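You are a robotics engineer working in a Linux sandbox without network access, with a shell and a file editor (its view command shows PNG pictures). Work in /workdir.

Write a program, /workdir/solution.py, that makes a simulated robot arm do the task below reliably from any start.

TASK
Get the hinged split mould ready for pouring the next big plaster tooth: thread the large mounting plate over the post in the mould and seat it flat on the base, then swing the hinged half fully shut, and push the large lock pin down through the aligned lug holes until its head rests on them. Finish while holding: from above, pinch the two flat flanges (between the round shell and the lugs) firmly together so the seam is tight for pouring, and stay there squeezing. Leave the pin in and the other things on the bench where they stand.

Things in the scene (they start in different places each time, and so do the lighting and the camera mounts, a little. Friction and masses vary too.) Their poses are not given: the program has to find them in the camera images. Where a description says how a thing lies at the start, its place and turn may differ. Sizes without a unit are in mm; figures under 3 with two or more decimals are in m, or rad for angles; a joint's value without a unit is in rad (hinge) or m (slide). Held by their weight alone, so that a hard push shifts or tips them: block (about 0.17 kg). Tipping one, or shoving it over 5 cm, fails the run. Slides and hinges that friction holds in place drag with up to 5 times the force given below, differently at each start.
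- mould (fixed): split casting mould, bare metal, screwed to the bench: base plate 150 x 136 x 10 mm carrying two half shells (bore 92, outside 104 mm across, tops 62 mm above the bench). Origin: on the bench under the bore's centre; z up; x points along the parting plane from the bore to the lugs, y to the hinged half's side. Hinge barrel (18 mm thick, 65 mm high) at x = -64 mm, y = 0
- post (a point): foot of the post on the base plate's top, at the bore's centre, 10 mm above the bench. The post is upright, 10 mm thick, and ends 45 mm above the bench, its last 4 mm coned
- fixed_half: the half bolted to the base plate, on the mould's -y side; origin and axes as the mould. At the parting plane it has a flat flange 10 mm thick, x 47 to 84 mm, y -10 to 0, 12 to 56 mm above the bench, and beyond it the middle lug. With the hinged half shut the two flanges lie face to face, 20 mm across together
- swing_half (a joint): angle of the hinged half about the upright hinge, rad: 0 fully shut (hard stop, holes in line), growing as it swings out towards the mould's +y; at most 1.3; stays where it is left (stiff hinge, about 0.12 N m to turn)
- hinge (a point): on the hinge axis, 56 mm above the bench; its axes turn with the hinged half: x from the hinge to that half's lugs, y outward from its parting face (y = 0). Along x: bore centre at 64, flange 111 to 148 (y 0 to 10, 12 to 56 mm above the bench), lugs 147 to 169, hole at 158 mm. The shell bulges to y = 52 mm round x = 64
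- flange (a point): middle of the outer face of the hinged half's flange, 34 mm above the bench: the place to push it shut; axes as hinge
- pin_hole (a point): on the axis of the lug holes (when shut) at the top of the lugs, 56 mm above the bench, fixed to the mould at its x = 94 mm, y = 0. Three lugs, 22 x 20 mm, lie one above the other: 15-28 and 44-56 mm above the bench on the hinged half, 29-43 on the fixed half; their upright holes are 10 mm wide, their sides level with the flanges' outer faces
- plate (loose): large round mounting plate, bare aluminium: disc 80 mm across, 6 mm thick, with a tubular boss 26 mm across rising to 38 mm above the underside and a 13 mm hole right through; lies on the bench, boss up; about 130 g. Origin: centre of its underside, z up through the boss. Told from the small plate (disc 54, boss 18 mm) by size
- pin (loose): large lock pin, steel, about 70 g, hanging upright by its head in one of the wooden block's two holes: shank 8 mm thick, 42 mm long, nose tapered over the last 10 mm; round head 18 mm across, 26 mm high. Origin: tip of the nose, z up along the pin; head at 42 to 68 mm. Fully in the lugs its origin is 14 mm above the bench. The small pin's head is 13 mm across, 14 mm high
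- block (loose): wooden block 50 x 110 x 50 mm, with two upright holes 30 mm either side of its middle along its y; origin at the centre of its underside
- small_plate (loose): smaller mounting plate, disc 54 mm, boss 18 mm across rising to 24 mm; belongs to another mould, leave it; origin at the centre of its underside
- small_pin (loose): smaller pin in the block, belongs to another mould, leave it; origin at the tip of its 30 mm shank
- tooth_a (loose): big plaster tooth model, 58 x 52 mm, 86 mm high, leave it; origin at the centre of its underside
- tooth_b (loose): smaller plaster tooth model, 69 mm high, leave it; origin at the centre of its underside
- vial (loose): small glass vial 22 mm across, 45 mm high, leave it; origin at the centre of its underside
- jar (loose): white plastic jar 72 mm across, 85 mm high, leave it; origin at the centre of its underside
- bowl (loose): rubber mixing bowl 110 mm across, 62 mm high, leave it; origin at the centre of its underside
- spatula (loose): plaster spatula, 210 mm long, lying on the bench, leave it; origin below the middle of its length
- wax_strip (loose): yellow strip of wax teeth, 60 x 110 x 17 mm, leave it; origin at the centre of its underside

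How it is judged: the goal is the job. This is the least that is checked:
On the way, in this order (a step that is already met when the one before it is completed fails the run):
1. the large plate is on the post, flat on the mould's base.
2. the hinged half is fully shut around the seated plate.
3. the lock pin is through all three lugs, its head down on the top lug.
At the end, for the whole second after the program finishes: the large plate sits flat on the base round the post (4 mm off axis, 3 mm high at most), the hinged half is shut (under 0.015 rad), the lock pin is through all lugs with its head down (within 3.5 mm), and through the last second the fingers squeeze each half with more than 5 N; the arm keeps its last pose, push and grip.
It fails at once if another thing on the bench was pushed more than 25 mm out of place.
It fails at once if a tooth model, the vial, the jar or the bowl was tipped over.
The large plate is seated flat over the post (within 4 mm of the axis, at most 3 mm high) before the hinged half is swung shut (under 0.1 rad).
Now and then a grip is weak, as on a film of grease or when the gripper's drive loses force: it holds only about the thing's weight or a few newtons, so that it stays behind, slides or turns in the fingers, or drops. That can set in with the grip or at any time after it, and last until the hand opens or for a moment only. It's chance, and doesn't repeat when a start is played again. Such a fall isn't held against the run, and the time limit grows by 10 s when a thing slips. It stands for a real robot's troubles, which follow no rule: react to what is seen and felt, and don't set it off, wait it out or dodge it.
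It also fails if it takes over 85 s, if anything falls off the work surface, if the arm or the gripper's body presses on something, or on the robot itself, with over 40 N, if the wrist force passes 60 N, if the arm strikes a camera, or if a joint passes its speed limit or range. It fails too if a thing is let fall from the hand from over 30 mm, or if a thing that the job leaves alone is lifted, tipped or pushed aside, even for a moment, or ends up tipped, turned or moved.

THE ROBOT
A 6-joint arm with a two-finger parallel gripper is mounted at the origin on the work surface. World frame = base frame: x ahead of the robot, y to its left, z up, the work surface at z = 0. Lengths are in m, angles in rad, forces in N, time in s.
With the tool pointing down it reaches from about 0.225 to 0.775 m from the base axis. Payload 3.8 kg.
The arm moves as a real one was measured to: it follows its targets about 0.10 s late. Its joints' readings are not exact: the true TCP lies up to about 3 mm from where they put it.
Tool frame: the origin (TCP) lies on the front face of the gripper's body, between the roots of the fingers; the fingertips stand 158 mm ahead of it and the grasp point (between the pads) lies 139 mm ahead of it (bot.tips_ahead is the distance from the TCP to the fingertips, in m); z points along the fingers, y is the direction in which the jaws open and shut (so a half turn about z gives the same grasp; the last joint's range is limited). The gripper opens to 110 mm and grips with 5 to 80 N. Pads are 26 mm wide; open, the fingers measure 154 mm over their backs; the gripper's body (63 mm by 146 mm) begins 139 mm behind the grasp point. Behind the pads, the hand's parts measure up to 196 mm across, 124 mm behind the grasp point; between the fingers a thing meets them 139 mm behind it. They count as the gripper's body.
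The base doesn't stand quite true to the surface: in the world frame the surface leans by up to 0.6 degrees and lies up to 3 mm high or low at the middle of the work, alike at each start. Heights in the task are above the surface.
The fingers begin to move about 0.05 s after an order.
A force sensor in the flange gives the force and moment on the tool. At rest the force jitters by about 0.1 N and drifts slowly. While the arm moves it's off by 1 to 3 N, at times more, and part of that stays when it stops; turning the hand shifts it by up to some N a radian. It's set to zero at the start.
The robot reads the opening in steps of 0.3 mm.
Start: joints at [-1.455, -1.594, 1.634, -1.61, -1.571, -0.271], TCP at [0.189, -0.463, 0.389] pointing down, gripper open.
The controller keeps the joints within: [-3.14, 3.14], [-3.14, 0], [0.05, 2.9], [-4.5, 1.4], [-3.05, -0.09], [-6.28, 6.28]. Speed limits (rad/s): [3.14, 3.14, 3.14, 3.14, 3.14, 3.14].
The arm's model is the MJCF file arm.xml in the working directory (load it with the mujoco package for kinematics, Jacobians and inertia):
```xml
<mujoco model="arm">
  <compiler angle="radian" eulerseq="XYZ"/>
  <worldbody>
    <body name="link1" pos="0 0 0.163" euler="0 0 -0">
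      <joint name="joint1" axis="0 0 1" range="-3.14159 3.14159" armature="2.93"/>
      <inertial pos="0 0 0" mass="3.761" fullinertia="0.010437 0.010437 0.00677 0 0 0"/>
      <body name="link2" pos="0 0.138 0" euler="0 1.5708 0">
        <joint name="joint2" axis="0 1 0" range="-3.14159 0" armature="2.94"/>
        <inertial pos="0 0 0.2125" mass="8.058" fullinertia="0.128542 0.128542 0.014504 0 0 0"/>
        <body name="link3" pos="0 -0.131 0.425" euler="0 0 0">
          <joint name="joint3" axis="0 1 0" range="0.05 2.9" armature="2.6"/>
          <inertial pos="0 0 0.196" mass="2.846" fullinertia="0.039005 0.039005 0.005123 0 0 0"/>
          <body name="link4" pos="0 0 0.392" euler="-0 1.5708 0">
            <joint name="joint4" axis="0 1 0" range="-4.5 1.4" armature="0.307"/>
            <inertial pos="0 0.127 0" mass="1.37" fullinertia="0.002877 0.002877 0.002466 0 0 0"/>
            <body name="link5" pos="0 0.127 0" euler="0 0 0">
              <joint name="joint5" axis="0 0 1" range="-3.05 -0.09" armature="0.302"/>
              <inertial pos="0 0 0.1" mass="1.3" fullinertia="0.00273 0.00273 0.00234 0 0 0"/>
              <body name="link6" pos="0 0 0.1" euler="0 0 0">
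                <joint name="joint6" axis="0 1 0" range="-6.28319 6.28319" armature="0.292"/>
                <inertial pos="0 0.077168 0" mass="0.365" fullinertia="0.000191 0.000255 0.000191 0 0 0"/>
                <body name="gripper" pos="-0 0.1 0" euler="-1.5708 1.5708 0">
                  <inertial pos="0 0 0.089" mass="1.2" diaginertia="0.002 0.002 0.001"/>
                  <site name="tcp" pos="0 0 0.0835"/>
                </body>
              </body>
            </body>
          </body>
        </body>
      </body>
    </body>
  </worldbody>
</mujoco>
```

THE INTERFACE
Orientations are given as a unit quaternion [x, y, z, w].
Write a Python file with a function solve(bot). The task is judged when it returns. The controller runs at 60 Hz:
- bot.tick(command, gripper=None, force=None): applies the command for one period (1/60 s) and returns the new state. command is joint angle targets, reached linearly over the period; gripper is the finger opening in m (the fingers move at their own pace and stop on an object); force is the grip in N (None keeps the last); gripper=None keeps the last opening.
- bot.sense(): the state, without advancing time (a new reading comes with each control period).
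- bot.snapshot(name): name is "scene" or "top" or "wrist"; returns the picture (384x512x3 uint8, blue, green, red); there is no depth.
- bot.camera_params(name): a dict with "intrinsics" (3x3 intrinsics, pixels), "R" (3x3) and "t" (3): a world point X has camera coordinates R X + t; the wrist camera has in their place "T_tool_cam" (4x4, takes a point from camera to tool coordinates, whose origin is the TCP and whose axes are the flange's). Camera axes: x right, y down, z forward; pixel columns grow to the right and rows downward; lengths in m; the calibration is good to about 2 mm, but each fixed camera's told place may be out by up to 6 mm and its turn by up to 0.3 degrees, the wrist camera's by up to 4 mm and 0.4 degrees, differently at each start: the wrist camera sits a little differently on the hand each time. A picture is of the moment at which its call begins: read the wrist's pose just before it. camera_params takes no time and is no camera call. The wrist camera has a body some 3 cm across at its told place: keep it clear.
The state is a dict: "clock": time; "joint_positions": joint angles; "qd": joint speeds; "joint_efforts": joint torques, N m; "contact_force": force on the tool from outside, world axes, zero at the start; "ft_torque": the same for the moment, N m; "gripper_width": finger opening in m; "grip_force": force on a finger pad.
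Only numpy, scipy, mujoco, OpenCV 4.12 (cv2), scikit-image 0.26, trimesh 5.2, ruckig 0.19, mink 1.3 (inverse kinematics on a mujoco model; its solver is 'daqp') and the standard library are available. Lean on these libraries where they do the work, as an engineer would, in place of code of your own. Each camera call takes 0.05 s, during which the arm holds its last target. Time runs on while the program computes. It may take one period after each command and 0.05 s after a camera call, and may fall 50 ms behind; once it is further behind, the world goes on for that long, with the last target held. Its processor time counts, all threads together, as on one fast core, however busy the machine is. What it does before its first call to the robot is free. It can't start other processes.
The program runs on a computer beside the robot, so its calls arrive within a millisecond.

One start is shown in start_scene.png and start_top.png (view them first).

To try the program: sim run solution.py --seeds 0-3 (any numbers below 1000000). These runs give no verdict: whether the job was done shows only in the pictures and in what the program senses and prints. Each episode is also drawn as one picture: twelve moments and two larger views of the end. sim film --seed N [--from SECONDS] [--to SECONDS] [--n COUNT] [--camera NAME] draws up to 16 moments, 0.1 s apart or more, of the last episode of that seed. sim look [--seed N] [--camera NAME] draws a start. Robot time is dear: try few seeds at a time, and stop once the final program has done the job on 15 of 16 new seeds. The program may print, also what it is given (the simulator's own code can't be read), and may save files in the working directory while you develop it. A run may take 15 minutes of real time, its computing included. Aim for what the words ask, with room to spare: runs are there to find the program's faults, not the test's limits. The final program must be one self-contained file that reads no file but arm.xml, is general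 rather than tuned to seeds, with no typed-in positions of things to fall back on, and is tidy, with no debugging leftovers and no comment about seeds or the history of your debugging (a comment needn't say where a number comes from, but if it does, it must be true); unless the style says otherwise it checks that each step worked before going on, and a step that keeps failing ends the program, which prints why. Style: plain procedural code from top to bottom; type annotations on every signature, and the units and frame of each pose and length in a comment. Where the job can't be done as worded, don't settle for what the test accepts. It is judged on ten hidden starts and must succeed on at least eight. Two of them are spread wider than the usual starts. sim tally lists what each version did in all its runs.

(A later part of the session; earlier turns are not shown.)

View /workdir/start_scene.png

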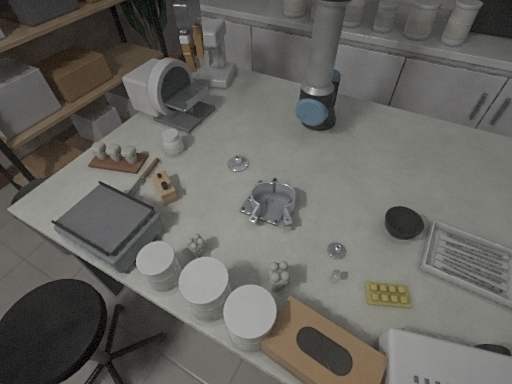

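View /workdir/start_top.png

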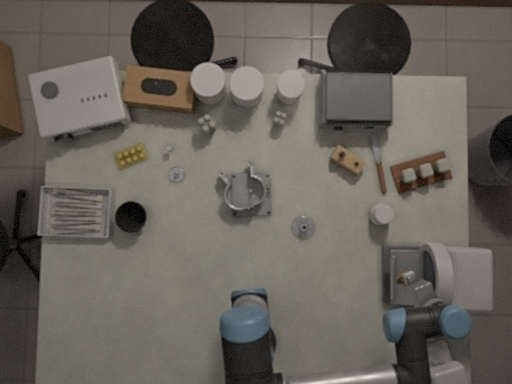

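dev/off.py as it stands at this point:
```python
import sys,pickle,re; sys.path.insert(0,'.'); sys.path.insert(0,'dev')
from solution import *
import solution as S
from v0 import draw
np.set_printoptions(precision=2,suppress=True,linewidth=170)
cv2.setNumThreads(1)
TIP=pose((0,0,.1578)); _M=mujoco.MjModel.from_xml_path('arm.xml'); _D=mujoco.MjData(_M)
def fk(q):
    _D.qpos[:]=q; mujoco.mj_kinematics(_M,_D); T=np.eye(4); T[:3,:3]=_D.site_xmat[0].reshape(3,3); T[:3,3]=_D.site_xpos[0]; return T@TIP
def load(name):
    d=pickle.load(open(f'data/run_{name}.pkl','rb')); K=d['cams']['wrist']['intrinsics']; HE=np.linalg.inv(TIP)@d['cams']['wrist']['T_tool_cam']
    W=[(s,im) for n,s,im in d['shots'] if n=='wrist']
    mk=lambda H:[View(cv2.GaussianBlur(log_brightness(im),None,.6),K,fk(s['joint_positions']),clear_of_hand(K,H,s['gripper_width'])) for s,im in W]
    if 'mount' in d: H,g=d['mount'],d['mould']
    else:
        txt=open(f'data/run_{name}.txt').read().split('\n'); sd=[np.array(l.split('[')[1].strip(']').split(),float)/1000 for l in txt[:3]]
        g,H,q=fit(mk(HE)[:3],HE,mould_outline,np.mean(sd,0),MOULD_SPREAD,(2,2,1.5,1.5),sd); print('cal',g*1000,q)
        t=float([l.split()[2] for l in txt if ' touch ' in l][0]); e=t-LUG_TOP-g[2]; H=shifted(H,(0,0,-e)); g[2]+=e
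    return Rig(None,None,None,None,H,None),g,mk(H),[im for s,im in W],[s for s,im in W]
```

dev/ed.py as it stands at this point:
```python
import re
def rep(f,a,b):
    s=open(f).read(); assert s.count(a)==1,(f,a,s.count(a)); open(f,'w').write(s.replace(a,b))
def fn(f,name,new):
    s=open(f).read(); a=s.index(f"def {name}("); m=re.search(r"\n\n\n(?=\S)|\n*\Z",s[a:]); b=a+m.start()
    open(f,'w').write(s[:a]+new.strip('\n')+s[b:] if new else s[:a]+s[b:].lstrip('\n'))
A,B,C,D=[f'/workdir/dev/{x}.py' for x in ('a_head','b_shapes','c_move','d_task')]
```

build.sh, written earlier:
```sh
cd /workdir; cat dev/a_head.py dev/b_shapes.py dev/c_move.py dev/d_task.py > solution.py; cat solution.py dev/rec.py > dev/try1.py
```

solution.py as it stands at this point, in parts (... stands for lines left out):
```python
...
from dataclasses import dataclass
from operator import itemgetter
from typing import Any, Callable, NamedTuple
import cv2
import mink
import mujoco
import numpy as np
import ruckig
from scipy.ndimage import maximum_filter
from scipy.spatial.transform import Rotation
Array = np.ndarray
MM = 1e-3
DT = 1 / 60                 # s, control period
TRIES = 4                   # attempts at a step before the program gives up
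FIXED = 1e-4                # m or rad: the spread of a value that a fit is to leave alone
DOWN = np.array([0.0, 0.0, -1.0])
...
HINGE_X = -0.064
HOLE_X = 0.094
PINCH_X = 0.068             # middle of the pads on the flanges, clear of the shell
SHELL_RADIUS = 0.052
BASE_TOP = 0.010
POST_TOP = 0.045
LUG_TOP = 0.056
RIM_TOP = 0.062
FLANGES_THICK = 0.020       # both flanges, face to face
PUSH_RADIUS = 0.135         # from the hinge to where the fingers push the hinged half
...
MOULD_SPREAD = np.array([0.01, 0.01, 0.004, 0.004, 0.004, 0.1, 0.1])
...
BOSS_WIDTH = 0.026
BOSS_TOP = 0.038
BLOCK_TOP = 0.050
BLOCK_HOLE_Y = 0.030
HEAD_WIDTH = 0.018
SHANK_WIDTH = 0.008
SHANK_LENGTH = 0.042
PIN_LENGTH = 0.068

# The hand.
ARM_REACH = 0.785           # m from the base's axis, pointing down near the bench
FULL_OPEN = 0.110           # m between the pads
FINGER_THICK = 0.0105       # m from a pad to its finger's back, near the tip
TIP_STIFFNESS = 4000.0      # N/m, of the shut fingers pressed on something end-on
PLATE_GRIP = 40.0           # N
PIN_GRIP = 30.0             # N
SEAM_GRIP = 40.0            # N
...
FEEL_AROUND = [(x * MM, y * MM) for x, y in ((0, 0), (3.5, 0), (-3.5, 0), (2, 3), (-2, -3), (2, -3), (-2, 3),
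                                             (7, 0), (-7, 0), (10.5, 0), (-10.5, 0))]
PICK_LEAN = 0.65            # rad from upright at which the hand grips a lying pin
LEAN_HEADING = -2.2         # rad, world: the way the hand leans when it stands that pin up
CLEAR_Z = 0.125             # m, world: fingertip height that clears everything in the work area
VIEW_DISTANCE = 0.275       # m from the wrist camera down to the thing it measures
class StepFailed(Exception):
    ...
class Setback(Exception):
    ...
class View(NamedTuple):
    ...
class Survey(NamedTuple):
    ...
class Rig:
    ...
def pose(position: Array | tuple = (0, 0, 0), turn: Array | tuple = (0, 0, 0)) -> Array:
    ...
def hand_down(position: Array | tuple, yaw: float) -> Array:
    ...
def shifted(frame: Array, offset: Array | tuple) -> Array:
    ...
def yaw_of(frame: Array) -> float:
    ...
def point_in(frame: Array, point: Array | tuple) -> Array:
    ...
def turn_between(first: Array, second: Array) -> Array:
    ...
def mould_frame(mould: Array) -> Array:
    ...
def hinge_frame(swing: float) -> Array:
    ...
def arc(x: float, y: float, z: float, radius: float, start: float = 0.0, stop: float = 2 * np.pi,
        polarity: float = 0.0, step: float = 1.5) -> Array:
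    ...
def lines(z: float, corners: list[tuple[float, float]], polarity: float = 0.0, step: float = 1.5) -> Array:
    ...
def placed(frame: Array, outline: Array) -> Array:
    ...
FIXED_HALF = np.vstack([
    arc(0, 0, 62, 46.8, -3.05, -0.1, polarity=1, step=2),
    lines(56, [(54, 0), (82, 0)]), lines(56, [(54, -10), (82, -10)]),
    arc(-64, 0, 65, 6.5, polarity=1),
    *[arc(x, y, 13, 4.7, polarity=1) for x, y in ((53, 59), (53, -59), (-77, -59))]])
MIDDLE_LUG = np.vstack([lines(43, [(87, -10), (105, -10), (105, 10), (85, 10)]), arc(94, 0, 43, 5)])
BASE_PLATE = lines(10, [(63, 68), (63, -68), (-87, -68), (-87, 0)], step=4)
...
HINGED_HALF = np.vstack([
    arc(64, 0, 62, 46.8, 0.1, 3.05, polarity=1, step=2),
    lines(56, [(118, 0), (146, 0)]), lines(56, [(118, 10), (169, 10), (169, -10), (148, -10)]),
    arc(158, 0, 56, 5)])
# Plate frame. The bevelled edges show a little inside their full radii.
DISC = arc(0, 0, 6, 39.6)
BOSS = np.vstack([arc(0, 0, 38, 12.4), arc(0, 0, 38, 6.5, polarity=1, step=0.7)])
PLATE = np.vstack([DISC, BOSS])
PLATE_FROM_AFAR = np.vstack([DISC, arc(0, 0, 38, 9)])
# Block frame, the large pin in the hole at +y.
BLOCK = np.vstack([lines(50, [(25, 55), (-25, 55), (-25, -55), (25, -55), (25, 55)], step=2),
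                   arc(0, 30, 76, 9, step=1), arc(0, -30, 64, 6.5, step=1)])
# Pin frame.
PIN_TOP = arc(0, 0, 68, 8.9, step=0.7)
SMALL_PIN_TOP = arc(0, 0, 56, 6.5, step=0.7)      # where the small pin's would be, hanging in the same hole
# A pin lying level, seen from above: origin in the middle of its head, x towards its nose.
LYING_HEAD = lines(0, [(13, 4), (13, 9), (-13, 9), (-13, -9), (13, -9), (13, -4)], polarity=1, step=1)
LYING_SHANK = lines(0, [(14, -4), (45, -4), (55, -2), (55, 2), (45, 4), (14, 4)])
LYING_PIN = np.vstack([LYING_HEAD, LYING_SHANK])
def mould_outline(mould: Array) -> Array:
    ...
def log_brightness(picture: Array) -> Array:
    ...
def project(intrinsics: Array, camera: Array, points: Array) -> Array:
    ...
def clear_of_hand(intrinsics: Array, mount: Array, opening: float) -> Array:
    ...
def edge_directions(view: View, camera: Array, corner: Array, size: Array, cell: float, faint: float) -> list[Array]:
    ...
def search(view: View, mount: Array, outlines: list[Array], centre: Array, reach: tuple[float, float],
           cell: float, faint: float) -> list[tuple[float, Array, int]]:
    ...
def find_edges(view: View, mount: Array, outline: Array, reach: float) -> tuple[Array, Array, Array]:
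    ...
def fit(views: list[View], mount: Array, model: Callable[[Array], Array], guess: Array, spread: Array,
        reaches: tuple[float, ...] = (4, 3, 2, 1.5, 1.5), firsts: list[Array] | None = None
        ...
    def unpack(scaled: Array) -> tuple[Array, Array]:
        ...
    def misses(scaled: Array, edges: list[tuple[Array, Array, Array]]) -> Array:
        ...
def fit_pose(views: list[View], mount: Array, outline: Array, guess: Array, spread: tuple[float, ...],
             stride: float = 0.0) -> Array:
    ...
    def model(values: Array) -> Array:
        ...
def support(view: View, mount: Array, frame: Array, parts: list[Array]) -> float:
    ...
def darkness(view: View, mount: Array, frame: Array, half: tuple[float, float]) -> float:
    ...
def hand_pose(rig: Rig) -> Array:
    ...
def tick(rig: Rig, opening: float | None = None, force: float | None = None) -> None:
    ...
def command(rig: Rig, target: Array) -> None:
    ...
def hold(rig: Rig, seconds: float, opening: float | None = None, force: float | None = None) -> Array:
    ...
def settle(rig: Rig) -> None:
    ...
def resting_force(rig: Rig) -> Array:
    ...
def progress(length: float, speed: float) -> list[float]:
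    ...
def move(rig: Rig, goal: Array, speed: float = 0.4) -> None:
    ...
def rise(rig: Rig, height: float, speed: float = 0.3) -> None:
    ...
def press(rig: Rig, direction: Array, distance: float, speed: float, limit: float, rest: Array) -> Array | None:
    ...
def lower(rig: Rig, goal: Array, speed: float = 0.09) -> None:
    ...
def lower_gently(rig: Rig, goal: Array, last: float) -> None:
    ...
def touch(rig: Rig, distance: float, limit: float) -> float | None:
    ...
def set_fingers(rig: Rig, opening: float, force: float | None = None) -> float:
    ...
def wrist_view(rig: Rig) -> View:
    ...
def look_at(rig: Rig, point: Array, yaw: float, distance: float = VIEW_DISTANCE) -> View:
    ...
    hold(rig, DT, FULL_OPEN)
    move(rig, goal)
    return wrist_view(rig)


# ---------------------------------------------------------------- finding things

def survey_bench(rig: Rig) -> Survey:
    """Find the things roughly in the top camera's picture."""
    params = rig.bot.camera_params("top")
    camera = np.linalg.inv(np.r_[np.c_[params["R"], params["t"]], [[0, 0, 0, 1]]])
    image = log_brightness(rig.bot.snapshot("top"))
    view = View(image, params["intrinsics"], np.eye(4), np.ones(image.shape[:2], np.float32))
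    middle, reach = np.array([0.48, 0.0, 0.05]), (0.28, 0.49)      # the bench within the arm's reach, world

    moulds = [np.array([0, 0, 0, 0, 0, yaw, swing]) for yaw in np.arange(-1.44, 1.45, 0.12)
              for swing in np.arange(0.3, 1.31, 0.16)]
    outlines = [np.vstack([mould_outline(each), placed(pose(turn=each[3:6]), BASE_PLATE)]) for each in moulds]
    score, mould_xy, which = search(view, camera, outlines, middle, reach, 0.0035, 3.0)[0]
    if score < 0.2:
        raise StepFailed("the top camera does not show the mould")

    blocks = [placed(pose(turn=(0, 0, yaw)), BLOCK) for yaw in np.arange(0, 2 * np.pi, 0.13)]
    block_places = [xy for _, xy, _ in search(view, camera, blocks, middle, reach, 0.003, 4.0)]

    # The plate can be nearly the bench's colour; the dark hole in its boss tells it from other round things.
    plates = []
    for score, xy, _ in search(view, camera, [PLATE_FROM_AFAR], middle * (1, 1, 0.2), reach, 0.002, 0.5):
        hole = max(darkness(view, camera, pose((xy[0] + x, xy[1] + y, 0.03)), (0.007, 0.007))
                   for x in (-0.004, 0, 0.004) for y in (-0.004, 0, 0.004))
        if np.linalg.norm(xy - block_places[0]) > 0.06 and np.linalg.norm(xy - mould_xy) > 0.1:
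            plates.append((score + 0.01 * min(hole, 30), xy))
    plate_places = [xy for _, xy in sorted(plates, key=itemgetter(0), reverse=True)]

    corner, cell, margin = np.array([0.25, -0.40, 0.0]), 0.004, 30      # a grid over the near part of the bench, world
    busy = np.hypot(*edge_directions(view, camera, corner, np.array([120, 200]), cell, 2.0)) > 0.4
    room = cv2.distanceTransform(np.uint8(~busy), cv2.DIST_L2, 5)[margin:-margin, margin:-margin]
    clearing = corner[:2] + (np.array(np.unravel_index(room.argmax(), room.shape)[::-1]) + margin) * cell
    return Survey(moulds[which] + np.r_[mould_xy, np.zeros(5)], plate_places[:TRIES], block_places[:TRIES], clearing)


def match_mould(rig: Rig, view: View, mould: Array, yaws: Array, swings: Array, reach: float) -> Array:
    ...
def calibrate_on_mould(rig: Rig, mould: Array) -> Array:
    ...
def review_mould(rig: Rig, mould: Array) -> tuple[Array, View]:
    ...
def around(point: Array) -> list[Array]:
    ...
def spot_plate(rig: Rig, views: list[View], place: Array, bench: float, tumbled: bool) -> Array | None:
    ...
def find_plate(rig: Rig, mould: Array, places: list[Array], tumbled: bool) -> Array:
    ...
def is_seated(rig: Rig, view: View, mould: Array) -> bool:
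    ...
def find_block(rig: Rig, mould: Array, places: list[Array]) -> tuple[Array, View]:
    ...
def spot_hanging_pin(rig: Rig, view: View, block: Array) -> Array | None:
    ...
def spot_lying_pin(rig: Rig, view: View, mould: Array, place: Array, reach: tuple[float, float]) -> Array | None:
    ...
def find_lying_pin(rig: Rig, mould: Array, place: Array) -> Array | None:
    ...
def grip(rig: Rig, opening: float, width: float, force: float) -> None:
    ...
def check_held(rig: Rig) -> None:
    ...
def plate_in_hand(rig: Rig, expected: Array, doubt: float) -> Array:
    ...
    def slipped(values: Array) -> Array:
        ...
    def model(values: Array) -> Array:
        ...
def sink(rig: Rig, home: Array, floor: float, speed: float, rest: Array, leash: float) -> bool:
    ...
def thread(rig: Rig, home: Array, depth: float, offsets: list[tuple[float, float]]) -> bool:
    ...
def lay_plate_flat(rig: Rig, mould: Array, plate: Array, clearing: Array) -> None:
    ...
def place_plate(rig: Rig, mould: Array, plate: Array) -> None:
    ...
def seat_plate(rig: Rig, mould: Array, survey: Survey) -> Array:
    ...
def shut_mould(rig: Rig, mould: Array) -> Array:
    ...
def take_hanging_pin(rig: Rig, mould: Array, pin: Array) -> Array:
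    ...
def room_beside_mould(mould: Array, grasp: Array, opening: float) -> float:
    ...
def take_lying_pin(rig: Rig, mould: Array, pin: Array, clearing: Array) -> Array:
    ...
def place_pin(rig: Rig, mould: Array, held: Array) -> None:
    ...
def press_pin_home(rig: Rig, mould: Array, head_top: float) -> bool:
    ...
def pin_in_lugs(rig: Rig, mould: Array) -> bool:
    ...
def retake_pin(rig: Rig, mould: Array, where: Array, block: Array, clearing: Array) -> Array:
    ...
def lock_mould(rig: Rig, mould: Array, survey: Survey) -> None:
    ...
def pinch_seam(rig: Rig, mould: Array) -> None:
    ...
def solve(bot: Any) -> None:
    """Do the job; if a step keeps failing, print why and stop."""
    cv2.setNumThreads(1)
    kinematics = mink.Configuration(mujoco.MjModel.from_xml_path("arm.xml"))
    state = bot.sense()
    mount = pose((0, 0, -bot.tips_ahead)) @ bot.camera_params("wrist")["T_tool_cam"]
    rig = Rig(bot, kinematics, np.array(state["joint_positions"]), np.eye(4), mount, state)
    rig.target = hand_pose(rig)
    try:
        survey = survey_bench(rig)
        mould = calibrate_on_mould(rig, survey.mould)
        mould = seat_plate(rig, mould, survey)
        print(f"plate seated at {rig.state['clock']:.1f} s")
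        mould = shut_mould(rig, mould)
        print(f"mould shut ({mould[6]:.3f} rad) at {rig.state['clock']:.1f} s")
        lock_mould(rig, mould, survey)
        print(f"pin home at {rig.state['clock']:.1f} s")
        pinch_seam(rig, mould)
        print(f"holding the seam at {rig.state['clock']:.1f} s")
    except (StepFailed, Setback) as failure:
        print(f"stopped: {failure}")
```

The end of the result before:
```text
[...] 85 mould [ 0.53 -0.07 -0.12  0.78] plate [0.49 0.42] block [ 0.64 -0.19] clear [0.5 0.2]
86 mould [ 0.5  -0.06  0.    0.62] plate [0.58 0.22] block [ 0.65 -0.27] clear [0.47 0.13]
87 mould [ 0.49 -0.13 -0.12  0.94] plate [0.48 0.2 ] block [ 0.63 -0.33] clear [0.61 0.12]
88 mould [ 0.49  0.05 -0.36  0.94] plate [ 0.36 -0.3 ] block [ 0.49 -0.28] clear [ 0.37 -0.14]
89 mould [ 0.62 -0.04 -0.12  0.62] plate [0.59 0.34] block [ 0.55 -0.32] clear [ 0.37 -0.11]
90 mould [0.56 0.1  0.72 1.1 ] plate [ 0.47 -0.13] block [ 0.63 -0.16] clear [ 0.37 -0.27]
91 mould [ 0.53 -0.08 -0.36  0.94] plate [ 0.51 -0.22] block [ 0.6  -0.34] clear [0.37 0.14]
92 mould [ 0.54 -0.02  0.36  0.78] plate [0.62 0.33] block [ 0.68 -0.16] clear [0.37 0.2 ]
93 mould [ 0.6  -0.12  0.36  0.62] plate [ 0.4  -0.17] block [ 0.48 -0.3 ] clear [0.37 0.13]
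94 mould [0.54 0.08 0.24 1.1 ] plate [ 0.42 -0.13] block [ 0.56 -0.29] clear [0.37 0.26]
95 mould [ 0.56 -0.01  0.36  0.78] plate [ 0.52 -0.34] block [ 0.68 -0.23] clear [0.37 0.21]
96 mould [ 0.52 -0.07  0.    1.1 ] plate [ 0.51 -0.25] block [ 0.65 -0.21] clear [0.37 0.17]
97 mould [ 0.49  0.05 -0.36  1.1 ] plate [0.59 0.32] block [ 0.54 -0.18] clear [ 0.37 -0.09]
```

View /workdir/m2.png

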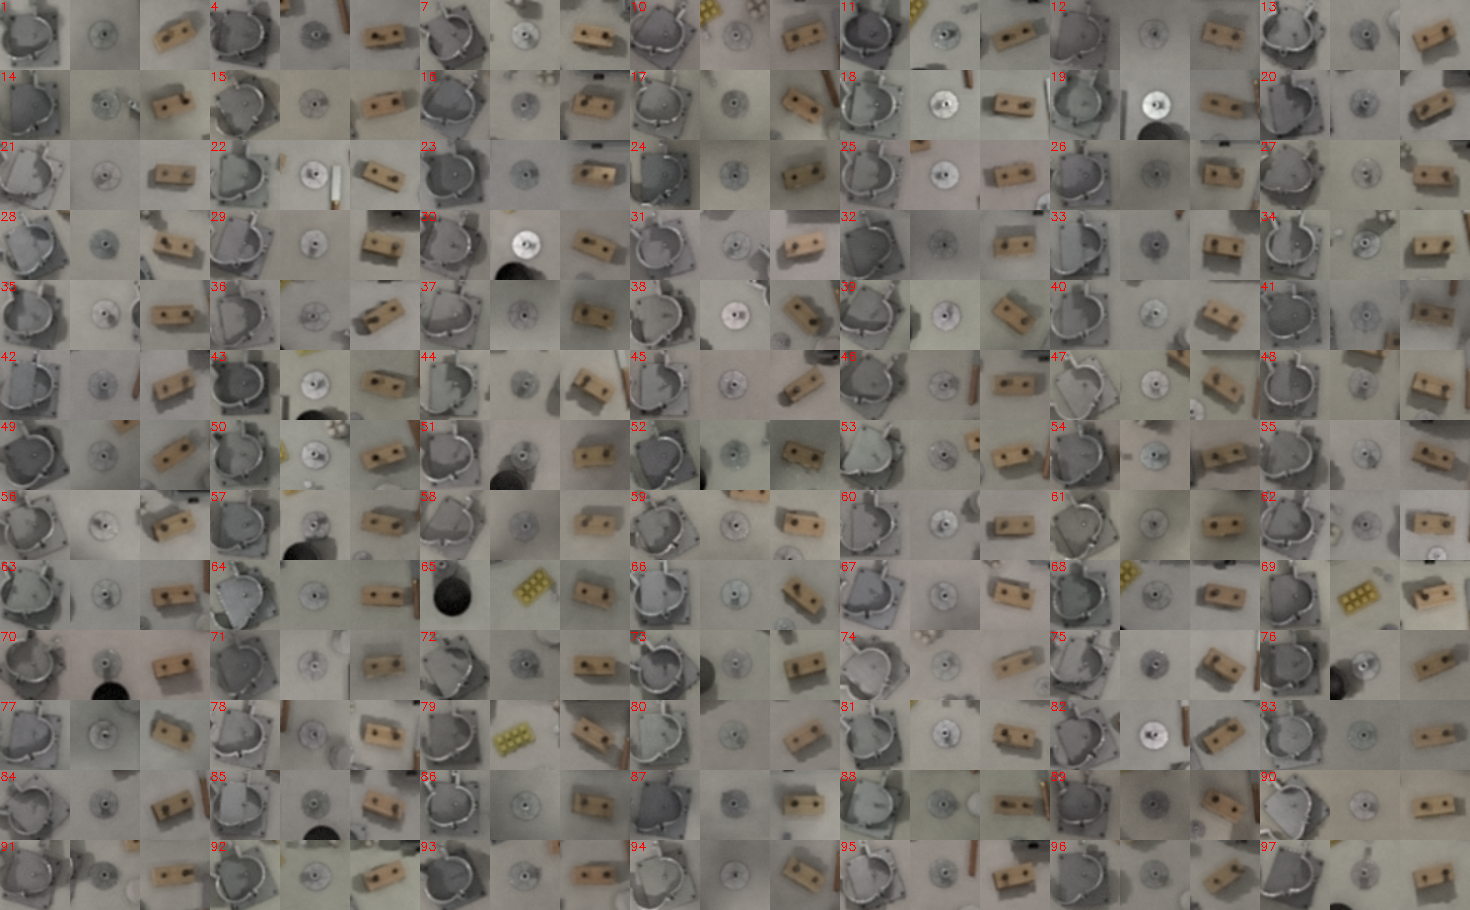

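```bash
cd /workdir; cat > dev/t44.py <<'E'
from off import *
from multiprocessing import Pool
d=pickle.load(open('data/p1_1.pkl','rb')); c=d['cams']['top']
camera=np.linalg.inv(np.r_[np.c_[c['R'],c['t']],[[0,0,0,1]]])
def f(i):
    im=cv2.imread(f'pics/look_{i}.png'); image=log_brightness(im)
    view=View(image,c['intrinsics'],np.eye(4),np.ones(image.shape[:2],np.float32))
    middle,reach=np.array([.48,0,.05]),(.28,.49)
    moulds=[np.array([0,0,0,0,0,yaw,swing]) for yaw in np.arange(-1.44,1.45,0.12) for swing in np.arange(0.3,1.31,0.16)]
    outlines=[np.vstack([mould_outline(each),placed(pose(turn=each[3:6]),BASE_PLATE)]) for each in moulds]
    M=[]
    for s,xy,w in search(view,camera,outlines,middle,reach,.0035,3.0)[:4]:
        model=lambda m: np.vstack([mould_outline(m),placed(pose(m[:3],m[3:6]),BASE_PLATE)])
        m,_,seen=fit([view],camera,model,moulds[w]+np.r_[xy,np.zeros(5)],MOULD_SPREAD,(3,2,1.5))
        base=support(view,camera,pose(m[:3],m[3:6]),[BASE_PLATE])
        M.append((s,seen,base,*xy))
    P=[]
    for s,xy,_ in search(view,camera,[DISC],middle*(1,1,.12),reach,.002,.5):
        p=fit_pose([view],camera,DISC,pose((*xy,0)),(.004,.004,FIXED,FIXED,FIXED,FIXED))
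        hole=max(darkness(view,camera,shifted(p,(x,y,0.034)),(.007,.007)) for x in (-.003,0,.003) for y in (-.003,0,.003))
        P.append((s,support(view,camera,p,[DISC]),hole,*p[:2,3]))
    return i,np.array(M),np.array(P)
if __name__=='__main__':
    print(camera[:3,3],camera[:3,2])
    R=Pool(4).map(f,[1,4,7]+list(range(10,98))); pickle.dump(R,open('data/sv.pkl','wb'))
    for i,M,P in R:
        P=P[np.argsort(-(P[:,0]+.01*np.minimum(P[:,2],30)))]
        print(i,M[0],M[1,:3],'|',P[0],P[1])
E
python dev/t44.py
```

```text
[0.38 0.01 1.87] [ 0.08  0.   -1.  ]
1 [0.48 0.7  0.8  0.49 0.07] [0.26 0.33 0.22] | [ 0.69  0.74 43.42  0.49 -0.27] [ 0.64  0.48 11.83  0.66  0.44]
4 [0.39 0.62 0.68 0.61 0.05] [0.26 0.23 0.24] | [ 0.85  0.75 15.64  0.5  -0.32] [ 0.51  0.29 30.77  0.59 -0.17]
7 [ 0.4   0.54  0.66  0.54 -0.03] [0.25 0.29 0.16] | [ 0.74  0.81 48.75  0.65  0.2 ] [ 0.48  0.41 29.49  0.71 -0.14]
10 [ 0.35  0.56  0.76  0.6  -0.1 ] [0.25 0.31 0.16] | [ 0.57  0.45 35.32  0.63 -0.33] [ 0.59  0.62 22.58  0.63  0.29]
11 [ 0.48  0.5   0.61  0.61 -0.05] [0.26 0.3  0.21] | [ 0.63  0.69 51.14  0.6   0.34] [ 0.79  0.73  0.16  0.39 -0.37]
12 [0.28 0.63 0.46 0.6  0.02] [0.25 0.36 0.29] | [ 0.59  0.64 33.91  0.43 -0.22] [ 0.48  0.41 31.89  0.63 -0.26]
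13 [0.39 0.68 0.47 0.62 0.04] [0.27 0.29 0.11] | [ 0.66  0.5  21.93  0.34 -0.29] [0.59 0.6  5.1  0.45 0.41]
14 [0.37 0.68 0.61 0.53 0.  ] [0.26 0.34 0.14] | [ 0.6   0.6  32.98  0.55  0.22] [ 0.51  0.44 24.25  0.53 -0.21]
15 [0.39 0.56 0.62 0.57 0.  ] [0.26 0.32 0.22] | [ 0.65  0.67 38.99  0.38 -0.18] [ 0.63  0.44 11.2   0.68  0.43]
16 [ 0.46  0.64  0.71  0.57 -0.09] [0.24 0.34 0.31] | [ 0.81  0.78 34.2   0.64  0.29] [ 0.68  0.49 12.6   0.66  0.48]
17 [ 0.36  0.62  0.69  0.58 -0.13] [0.25 0.35 0.25] | [ 0.9   0.82 30.12  0.57  0.18] [ 0.5   0.39 51.15  0.52 -0.31]
18 [0.38 0.48 0.46 0.54 0.11] [0.27 0.4  0.17] | [ 0.93  0.89 42.63  0.44 -0.34] [ 0.51  0.41 42.    0.62 -0.27]
19 [0.4  0.43 0.52 0.52 0.02] [0.31 0.33 0.16] | [ 0.98  0.96 40.03  0.49  0.42] [ 0.76  0.7   0.45  0.41 -0.41]
20 [ 0.44  0.59  0.66  0.51 -0.  ] [0.27 0.37 0.34] | [ 0.69  0.73 33.49  0.51 -0.17] [ 0.65  0.34 22.88  0.64 -0.12]
21 [ 0.34  0.45  0.54  0.53 -0.04] [0.25 0.38 0.28] | [ 0.73  0.76 27.3   0.46  0.25] [0.67 0.46 2.94 0.72 0.43]
22 [ 0.39  0.6   0.64  0.57 -0.06] [0.26 0.27 0.39] | [ 0.94  0.9  45.56  0.54 -0.37] [ 0.48  0.41 34.55  0.59 -0.21]
23 [ 0.5   0.63  0.79  0.57 -0.  ] [0.26 0.31 0.32] | [ 0.7   0.56 32.1   0.45 -0.19] [ 0.54  0.47 29.02  0.67 -0.27]
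24 [0.38 0.61 0.48 0.57 0.05] [0.27 0.32 0.2 ] | [ 0.74  0.68 29.54  0.43 -0.2 ] [ 0.64  0.5  17.47  0.7   0.42]
25 [0.35 0.67 0.51 0.6  0.14] [0.25 0.35 0.29] | [ 0.94  0.89 55.21  0.45 -0.21] [ 0.57  0.36 31.81  0.55 -0.13]
26 [0.41 0.71 0.65 0.49 0.08] [0.25 0.34 0.23] | [ 0.61  0.56 26.59  0.53 -0.12] [0.61 0.46 6.87 0.68 0.46]
27 [ 0.33  0.63  0.6   0.47 -0.05] [0.27 0.3  0.24] | [ 0.56  0.6  34.73  0.47  0.25] [ 0.61  0.42 10.69  0.64  0.47]
28 [0.35 0.64 0.6  0.56 0.  ] [0.26 0.3  0.2 ] | [ 0.85  0.73 41.33  0.45 -0.21] [ 0.49  0.43 27.64  0.67 -0.11]
29 [0.4  0.72 0.61 0.49 0.08] [0.27 0.36 0.22] | [ 0.78  0.86 46.23  0.44 -0.17] [ 0.64  0.48 15.78  0.71  0.42]
30 [ 0.35  0.48  0.64  0.55 -0.02] [0.28 0.33 0.19] | [ 0.98  0.96 41.88  0.51  0.38] [ 0.73  0.61  0.62  0.4  -0.41]
31 [0.37 0.42 0.57 0.54 0.06] [0.25 0.33 0.18] | [ 0.64  0.68 32.45  0.6   0.23] [ 0.63  0.47 15.52  0.68  0.47]
32 [0.37 0.61 0.7  0.64 0.  ] [0.24 0.33 0.18] | [ 0.53  0.53 31.8   0.4  -0.16] [ 0.61  0.4  13.64  0.67  0.4 ]
33 [ 0.4   0.58  0.59  0.57 -0.01] [0.26 0.34 0.27] | [ 0.91  0.84 36.95  0.4  -0.26] [0.66 0.46 8.05 0.69 0.43]
34 [0.35 0.53 0.55 0.54 0.  ] [0.27 0.29 0.16] | [ 0.63  0.77 33.36  0.62  0.24] [ 0.6   0.39 13.2   0.63  0.47]
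35 [0.41 0.61 0.52 0.51 0.04] [0.27 0.3  0.18] | [ 0.67  0.77 42.85  0.51  0.2 ] [ 0.62  0.39 21.58  0.65  0.43]
36 [0.34 0.54 0.45 0.47 0.08] [0.27 0.34 0.22] | [ 0.58  0.65 27.46  0.53  0.32] [ 0.48  0.39 41.52  0.64 -0.25]
37 [ 0.35  0.59  0.6   0.61 -0.04] [0.27 0.4  0.32] | [ 0.63  0.51 15.09  0.63  0.47] [ 0.48  0.49 46.99  0.38 -0.16]
38 [0.41 0.66 0.64 0.61 0.08] [0.26 0.32 0.23] | [ 0.95  0.91 47.21  0.52  0.27] [ 0.74  0.71  0.71  0.41 -0.39]
39 [ 0.44  0.63  0.5   0.55 -0.13] [0.26 0.27 0.04] | [ 0.74  0.78 49.59  0.46  0.28] [ 0.85  0.72  0.28  0.37 -0.49]
40 [0.41 0.67 0.63 0.59 0.12] [0.26 0.32 0.33] | [ 0.7   0.73 39.82  0.45 -0.27] [ 0.45  0.37 34.86  0.61 -0.19]
41 [ 0.34  0.57  0.57  0.5  -0.06] [0.24 0.34 0.25] | [ 0.62  0.57 24.82  0.55 -0.22] [ 0.48  0.45 19.86  0.47 -0.31]
42 [0.44 0.62 0.74 0.58 0.04] [0.26 0.31 0.26] | [ 0.56  0.57 33.84  0.48 -0.21] [ 0.46  0.49 34.14  0.63 -0.13]
43 [0.47 0.6  0.8  0.59 0.01] [0.26 0.27 0.25] | [ 0.91  0.87 44.43  0.55  0.41] [ 0.75  0.5   0.27  0.42 -0.48]
44 [ 0.41  0.54  0.68  0.59 -0.13] [0.27 0.37 0.22] | [ 0.88  0.8  23.2   0.41 -0.25] [ 0.66  0.5   0.31  0.36 -0.34]
45 [0.4  0.53 0.61 0.55 0.06] [0.27 0.37 0.36] | [ 0.74  0.73 29.69  0.39 -0.17] [ 0.64  0.48 20.82  0.68  0.46]
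46 [0.42 0.62 0.53 0.49 0.  ] [0.28 0.31 0.27] | [ 0.71  0.72 32.85  0.51 -0.33] [ 0.5   0.43 40.31  0.67 -0.17]
47 [0.39 0.74 0.53 0.59 0.02] [0.27 0.34 0.27] | [ 0.92  0.86 37.09  0.56 -0.18] [ 0.49  0.4  25.91  0.64 -0.25]
48 [ 0.37  0.62  0.65  0.53 -0.06] [0.24 0.28 0.19] | [ 0.59  0.59 27.33  0.44 -0.28] [0.62 0.42 9.06 0.66 0.48]
49 [ 0.44  0.59  0.72  0.63 -0.01] [0.26 0.34 0.32] | [ 0.6   0.64 34.2   0.4  -0.18] [ 0.51  0.37 27.45  0.5  -0.25]
50 [ 0.35  0.46  0.58  0.51 -0.12] [0.28 0.41 0.31] | [ 0.8   0.84 37.97  0.63  0.29] [ 0.5   0.43 56.43  0.5  -0.36]
51 [ 0.41  0.64  0.57  0.5  -0.01] [0.26 0.23 0.24] | [ 0.63  0.66 34.39  0.49  0.39] [ 0.51  0.38 25.11  0.62 -0.25]
52 [0.43 0.64 0.68 0.58 0.06] [0.27 0.33 0.18] | [ 0.73  0.62 29.13  0.51  0.28] [ 0.53  0.49 34.41  0.55 -0.16]
53 [0.39 0.64 0.54 0.52 0.11] [0.28 0.3  0.13] | [ 0.54  0.55 33.29  0.54 -0.13] [ 0.71  0.6   0.29  0.43 -0.42]
54 [ 0.34  0.58  0.53  0.54 -0.12] [0.23 0.24 0.27] | [ 0.62  0.71 43.74  0.65  0.18] [ 0.55  0.42 22.57  0.55 -0.31]
55 [ 0.37  0.62  0.52  0.57 -0.02] [0.26 0.26 0.18] | [ 0.55  0.65 29.65  0.44  0.27] [ 0.49  0.4  41.11  0.65 -0.28]
56 [0.45 0.68 0.59 0.52 0.04] [0.28 0.3  0.12] | [ 0.6   0.72 48.67  0.44 -0.23] [ 0.67  0.52 13.26  0.67  0.42]
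57 [ 0.4   0.64  0.66  0.52 -0.04] [0.31 0.28 0.17] | [ 0.77  0.73 31.45  0.5   0.4 ] [ 0.68  0.5  19.63  0.63  0.47]
58 [0.36 0.64 0.63 0.63 0.06] [0.24 0.32 0.23] | [ 0.59  0.56 23.57  0.38 -0.22] [0.62 0.43 9.36 0.71 0.41]
59 [0.3  0.64 0.46 0.55 0.07] [0.27 0.32 0.17] | [ 0.7   0.66 48.63  0.5  -0.2 ] [ 0.56  0.46 17.58  0.6  -0.27]
60 [0.44 0.71 0.48 0.6  0.07] [0.25 0.32 0.12] | [ 0.81  0.83 35.45  0.35 -0.3 ] [ 0.55  0.41 18.04  0.6  -0.16]
61 [0.38 0.56 0.54 0.61 0.07] [0.27 0.32 0.14] | [ 0.75  0.81 25.42  0.5  -0.14] [ 0.47  0.49 42.53  0.67 -0.18]
62 [0.4  0.7  0.63 0.62 0.08] [0.25 0.3  0.21] | [ 0.51  0.53 39.14  0.68  0.28] [ 0.56  0.39 21.86  0.53 -0.28]
63 [ 0.4   0.64  0.47  0.61 -0.01] [0.28 0.29 0.21] | [ 0.6   0.72 41.04  0.43  0.27] [ 0.58  0.4  13.36  0.68  0.4 ]
64 [0.41 0.63 0.59 0.57 0.05] [0.27 0.34 0.26] | [ 0.76  0.76 48.34  0.43 -0.13] [ 0.75  0.61 -0.2   0.41 -0.43]
65 [0.28 0.33 0.18 0.38 0.39] [0.25 0.55 0.65] | [ 0.71  0.73 31.34  0.46  0.42] [ 0.52  0.41 24.98  0.59 -0.11]
66 [ 0.4   0.76  0.55  0.51 -0.03] [0.27 0.32 0.18] | [ 0.67  0.71 42.91  0.46  0.27] [ 0.57  0.45 21.22  0.65  0.4 ]
67 [0.38 0.55 0.54 0.52 0.16] [0.27 0.38 0.24] | [ 0.74  0.76 45.5   0.51 -0.13] [ 0.63  0.49 14.55  0.66  0.49]
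68 [0.38 0.62 0.67 0.48 0.02] [0.26 0.36 0.22] | [ 0.62  0.63 42.62  0.58  0.28] [ 0.53  0.38 32.41  0.64 -0.24]
69 [ 0.42  0.7   0.74  0.51 -0.12] [0.26 0.34 0.16] | [ 0.46  0.38 40.58  0.64 -0.3 ] [ 0.58  0.61 11.73  0.3  -0.27]
70 [ 0.38  0.43  0.53  0.49 -0.01] [0.33 0.34 0.15] | [ 0.6   0.6  31.15  0.51  0.4 ] [ 0.81  0.68  0.28  0.36 -0.37]
71 [0.37 0.58 0.61 0.48 0.05] [0.27 0.36 0.24] | [ 0.65  0.65 27.97  0.33 -0.35] [ 0.6   0.41 12.8   0.66  0.43]
72 [0.37 0.55 0.42 0.6  0.01] [0.26 0.3  0.26] | [ 0.68  0.67 27.74  0.36 -0.31] [ 0.72  0.69  0.89  0.45 -0.39]
73 [0.37 0.49 0.58 0.61 0.12] [0.27 0.29 0.15] | [ 0.61  0.55 21.09  0.47  0.3 ] [ 0.7   0.58  0.11  0.4  -0.42]
74 [0.34 0.51 0.48 0.48 0.14] [0.27 0.31 0.22] | [ 0.56  0.56 34.08  0.65  0.21] [ 0.64  0.49 10.43  0.67  0.49]
75 [0.42 0.53 0.42 0.61 0.  ] [0.26 0.33 0.18] | [ 0.93  0.87 25.31  0.38 -0.25] [ 0.66  0.42 16.72  0.68  0.43]
76 [0.38 0.65 0.82 0.62 0.09] [0.27 0.35 0.31] | [ 0.72  0.83 32.13  0.44  0.31] [ 0.65  0.48 13.31  0.63  0.43]
77 [ 0.38  0.64  0.46  0.49 -0.  ] [0.26 0.3  0.24] | [ 0.74  0.75 45.09  0.34 -0.34] [ 0.72  0.6   0.39  0.44 -0.42]
78 [ 0.44  0.64  0.63  0.52 -0.05] [0.24 0.35 0.24] | [ 0.64  0.7  19.5   0.48 -0.33] [0.66 0.44 4.34 0.68 0.4 ]
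79 [0.41 0.65 0.73 0.47 0.01] [0.3  0.41 0.15] | [ 0.62  0.63 27.46  0.49  0.32] [ 0.65  0.55  0.19  0.41 -0.44]
80 [0.39 0.77 0.64 0.6  0.05] [0.28 0.28 0.13] | [ 0.62  0.58 27.16  0.52 -0.23] [ 0.67  0.56  0.48  0.44 -0.42]
81 [ 0.47  0.68  0.65  0.53 -0.01] [0.27 0.32 0.33] | [ 0.73  0.75 32.39  0.57  0.31] [ 0.54  0.47 28.92  0.61 -0.2 ]
82 [0.41 0.62 0.42 0.61 0.  ] [0.25 0.35 0.15] | [ 0.96  0.92 44.86  0.53 -0.33] [ 0.57  0.49 28.81  0.68 -0.17]
83 [0.36 0.59 0.53 0.58 0.05] [0.24 0.3  0.21] | [ 0.62  0.57 32.72  0.46 -0.2 ] [ 0.84  0.64  0.29  0.42 -0.42]
84 [0.34 0.64 0.41 0.48 0.15] [0.27 0.33 0.27] | [ 0.79  0.69 39.46  0.43 -0.24] [ 0.55  0.41 32.28  0.58 -0.34]
85 [ 0.41  0.49  0.65  0.53 -0.07] [0.28 0.34 0.25] | [ 0.88  0.86 21.17  0.5   0.42] [ 0.56  0.53 10.57  0.7   0.45]
86 [ 0.37  0.6   0.63  0.5  -0.06] [0.25 0.29 0.22] | [ 0.68  0.74 37.14  0.58  0.22] [0.65 0.56 9.53 0.7  0.38]
87 [ 0.33  0.62  0.8   0.49 -0.13] [0.29 0.36 0.18] | [ 0.83  0.78 34.09  0.48  0.2 ] [ 0.53  0.47 35.2   0.64 -0.36]
88 [0.38 0.57 0.6  0.49 0.05] [0.26 0.29 0.13] | [ 0.66  0.65 22.27  0.37 -0.29] [ 0.69  0.64  0.18  0.36 -0.4 ]
89 [ 0.32  0.58  0.7   0.62 -0.04] [0.27 0.3  0.16] | [ 0.89  0.76 21.99  0.59  0.34] [ 0.43  0.39 32.7   0.57 -0.29]
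90 [0.4  0.55 0.63 0.56 0.1 ] [0.27 0.29 0.2 ] | [ 0.68  0.7  43.15  0.47 -0.14] [ 0.74  0.61  1.04  0.43 -0.43]
91 [ 0.47  0.48  0.66  0.53 -0.08] [0.23 0.26 0.21] | [ 0.82  0.79 32.74  0.5  -0.22] [ 0.65  0.44 12.81  0.67  0.39]
92 [ 0.46  0.6   0.7   0.54 -0.02] [0.26 0.37 0.21] | [ 0.67  0.67 17.    0.62  0.33] [ 0.49  0.39 27.92  0.69 -0.18]
93 [ 0.39  0.61  0.71  0.6  -0.12] [0.24 0.27 0.16] | [ 0.51  0.59 33.81  0.4  -0.17] [ 0.76  0.64 -0.36  0.41 -0.41]
94 [0.4  0.68 0.55 0.54 0.08] [0.24 0.34 0.3 ] | [ 0.81  0.81 33.41  0.42 -0.13] [ 0.46  0.38 29.99  0.56 -0.32]
95 [ 0.37  0.69  0.52  0.56 -0.01] [0.28 0.33 0.19] | [ 0.68  0.65 32.81  0.53 -0.34] [ 0.62  0.36 11.41  0.72  0.37]
96 [ 0.32  0.62  0.67  0.52 -0.07] [0.24 0.3  0.29] | [ 0.8   0.76 20.94  0.52 -0.25] [ 0.74  0.64  0.29  0.43 -0.36]
97 [0.44 0.58 0.69 0.49 0.05] [0.27 0.27 0.33] | [ 0.76  0.67 25.45  0.59  0.32] [ 0.68  0.61  0.29  0.39 -0.4 ]
```

```bash
cd /workdir; cat > dev/e44.py <<'E'
from ed import *
fn(D,"survey_bench",'''def survey_mould(view: View, camera: Array) -> Array:
    """The mould's values, roughly, from a fixed camera (pose in world): the likely places are fitted and compared."""
    def model(mould: Array) -> Array:
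        return np.vstack([mould_outline(mould), placed(pose(mould[:3], mould[3:6]), BASE_PLATE)])

    tried = [np.array([0, 0, 0, 0, 0, yaw, swing]) for yaw in np.arange(-1.44, 1.45, 0.12)
             for swing in np.arange(0.3, 1.31, 0.16)]
    fits = []
    for _, xy, which in search(view, camera, [model(each) for each in tried], np.r_[AREA_MIDDLE, 0.05], AREA_REACH,
                               0.0035, 3.0)[:6]:
        mould, _, seen = fit([view], camera, model, tried[which] + np.r_[xy, np.zeros(5)], MOULD_SPREAD, (3, 2, 1.5))
        fits.append((seen + support(view, camera, pose(mould[:3], mould[3:6]), [BASE_PLATE]), mould))
    merit, mould = max(fits, key=itemgetter(0))
    if merit < 0.6:
        raise StepFailed("the top camera does not show the mould")
    return mould * (1, 1, 0, 0, 0, 1, 1)        # from so far off, its height and lean are not to be trusted


def survey_plate(view: View, camera: Array, mould: Array, block: Array) -> list[Array]:
    """Likely places of the large plate (world xy, m), best first, clear of the mould and the block (world xy, m).

    The plate can be nearly the bench's colour; the dark hole in its boss tells it from other round things.
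    """
    plates = []
    for _, xy, _ in search(view, camera, [DISC], np.r_[AREA_MIDDLE, 0.006], AREA_REACH, 0.002, 0.5):
        if np.linalg.norm(xy - block) > 0.06 and np.linalg.norm(xy - mould[:2]) > 0.1:
            plate = fit_pose([view], camera, DISC, pose((*xy, 0)), (0.004, 0.004, FIXED, FIXED, FIXED, FIXED))
            hole = max(darkness(view, camera, shifted(plate, (x, y, 0.034)), (0.007, 0.007))
                       for x in (-0.003, 0, 0.003) for y in (-0.003, 0, 0.003))
            plates.append((support(view, camera, plate, [DISC]) + 0.01 * min(hole, 30), plate[:2, 3]))
    return [xy for _, xy in sorted(plates, key=itemgetter(0), reverse=True)]


def survey_bench(rig: Rig) -> Survey:
    """Find the things roughly in the top camera's picture."""
    params = rig.bot.camera_params("top")
    camera = np.linalg.inv(np.r_[np.c_[params["R"], params["t"]], [[0, 0, 0, 1]]])
    image = log_brightness(rig.bot.snapshot("top"))
    view = View(image, params["intrinsics"], np.eye(4), np.ones(image.shape[:2], np.float32))

    mould = survey_mould(view, camera)
    blocks = [placed(pose(turn=(0, 0, yaw)), BLOCK) for yaw in np.arange(0, 2 * np.pi, 0.13)]
    block_places = [xy for _, xy, _ in search(view, camera, blocks, np.r_[AREA_MIDDLE, 0.05], AREA_REACH, 0.003, 4.0)]
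    plate_places = survey_plate(view, camera, mould, block_places[0])

    corner, cell, margin = np.array([0.25, -0.40, 0.0]), 0.004, 30      # a grid over the near part of the bench, world
    busy = np.hypot(*edge_directions(view, camera, corner, np.array([120, 200]), cell, 2.0)) > 0.4
    room = cv2.distanceTransform(np.uint8(~busy), cv2.DIST_L2, 5)[margin:-margin, margin:-margin]
    clearing = corner[:2] + (np.array(np.unravel_index(room.argmax(), room.shape)[::-1]) + margin) * cell
    return Survey(mould, plate_places[:TRIES], block_places[:TRIES], clearing)
''')
rep(B,"PLATE_FROM_AFAR = np.vstack([DISC, arc(0, 0, 38, 9)])\n","")
rep(A,"# The hand.\n","# The part of the bench that is searched, about what the arm reaches: its middle (world xy) and half size, m.\nAREA_MIDDLE = (0.48, 0.0)\nAREA_REACH = (0.28, 0.49)\n\n# The hand.\n")
E
(cd dev; python e44.py); sh dev/build.sh; awk 'length>120' solution.py
cat > dev/t45.py <<'E'
from off import *
import time
from multiprocessing import Pool
d=pickle.load(open('data/p1_1.pkl','rb')); c=d['cams']['top']
camera=np.linalg.inv(np.r_[np.c_[c['R'],c['t']],[[0,0,0,1]]])
def f(i):
    im=cv2.imread(f'pics/look_{i}.png')
    class Bot:
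        def camera_params(s,n): return c
        def snapshot(s,n): return im
    t0=time.process_time(); s=survey_bench(Rig(Bot(),None,None,None,None,None)); dt=time.process_time()-t0
    row=[]
    for xy,z in ((s.mould[:2],.03),(s.plate_places[0],.01),(s.block_places[0],.05)):
        px=project(c['intrinsics'],camera,np.array([[*xy,z]]))[0]
        row.append(cv2.resize(cv2.getRectSubPix(im,(56,56),tuple(px)),(70,70)))
    t=np.hstack(row); cv2.putText(t,str(i),(0,10),0,.4,(0,0,255)); return t,dt
if __name__=='__main__':
    R=Pool(4).map(f,[1,4,7]+list(range(10,98)) if len(sys.argv)<2 else range(int(sys.argv[1]),int(sys.argv[2]))); tiles=[t for t,_ in R]; print(np.mean([t for _,t in R]))
    tiles+=[tiles[0]*0]*(-len(tiles)%7)
    cv2.imwrite('m2.png',np.vstack([np.hstack(tiles[i:i+7]) for i in range(0,len(tiles),7)]))
E
python dev/t45.py
```

View /workdir/m2.png

```text
1.0842531229450547
```

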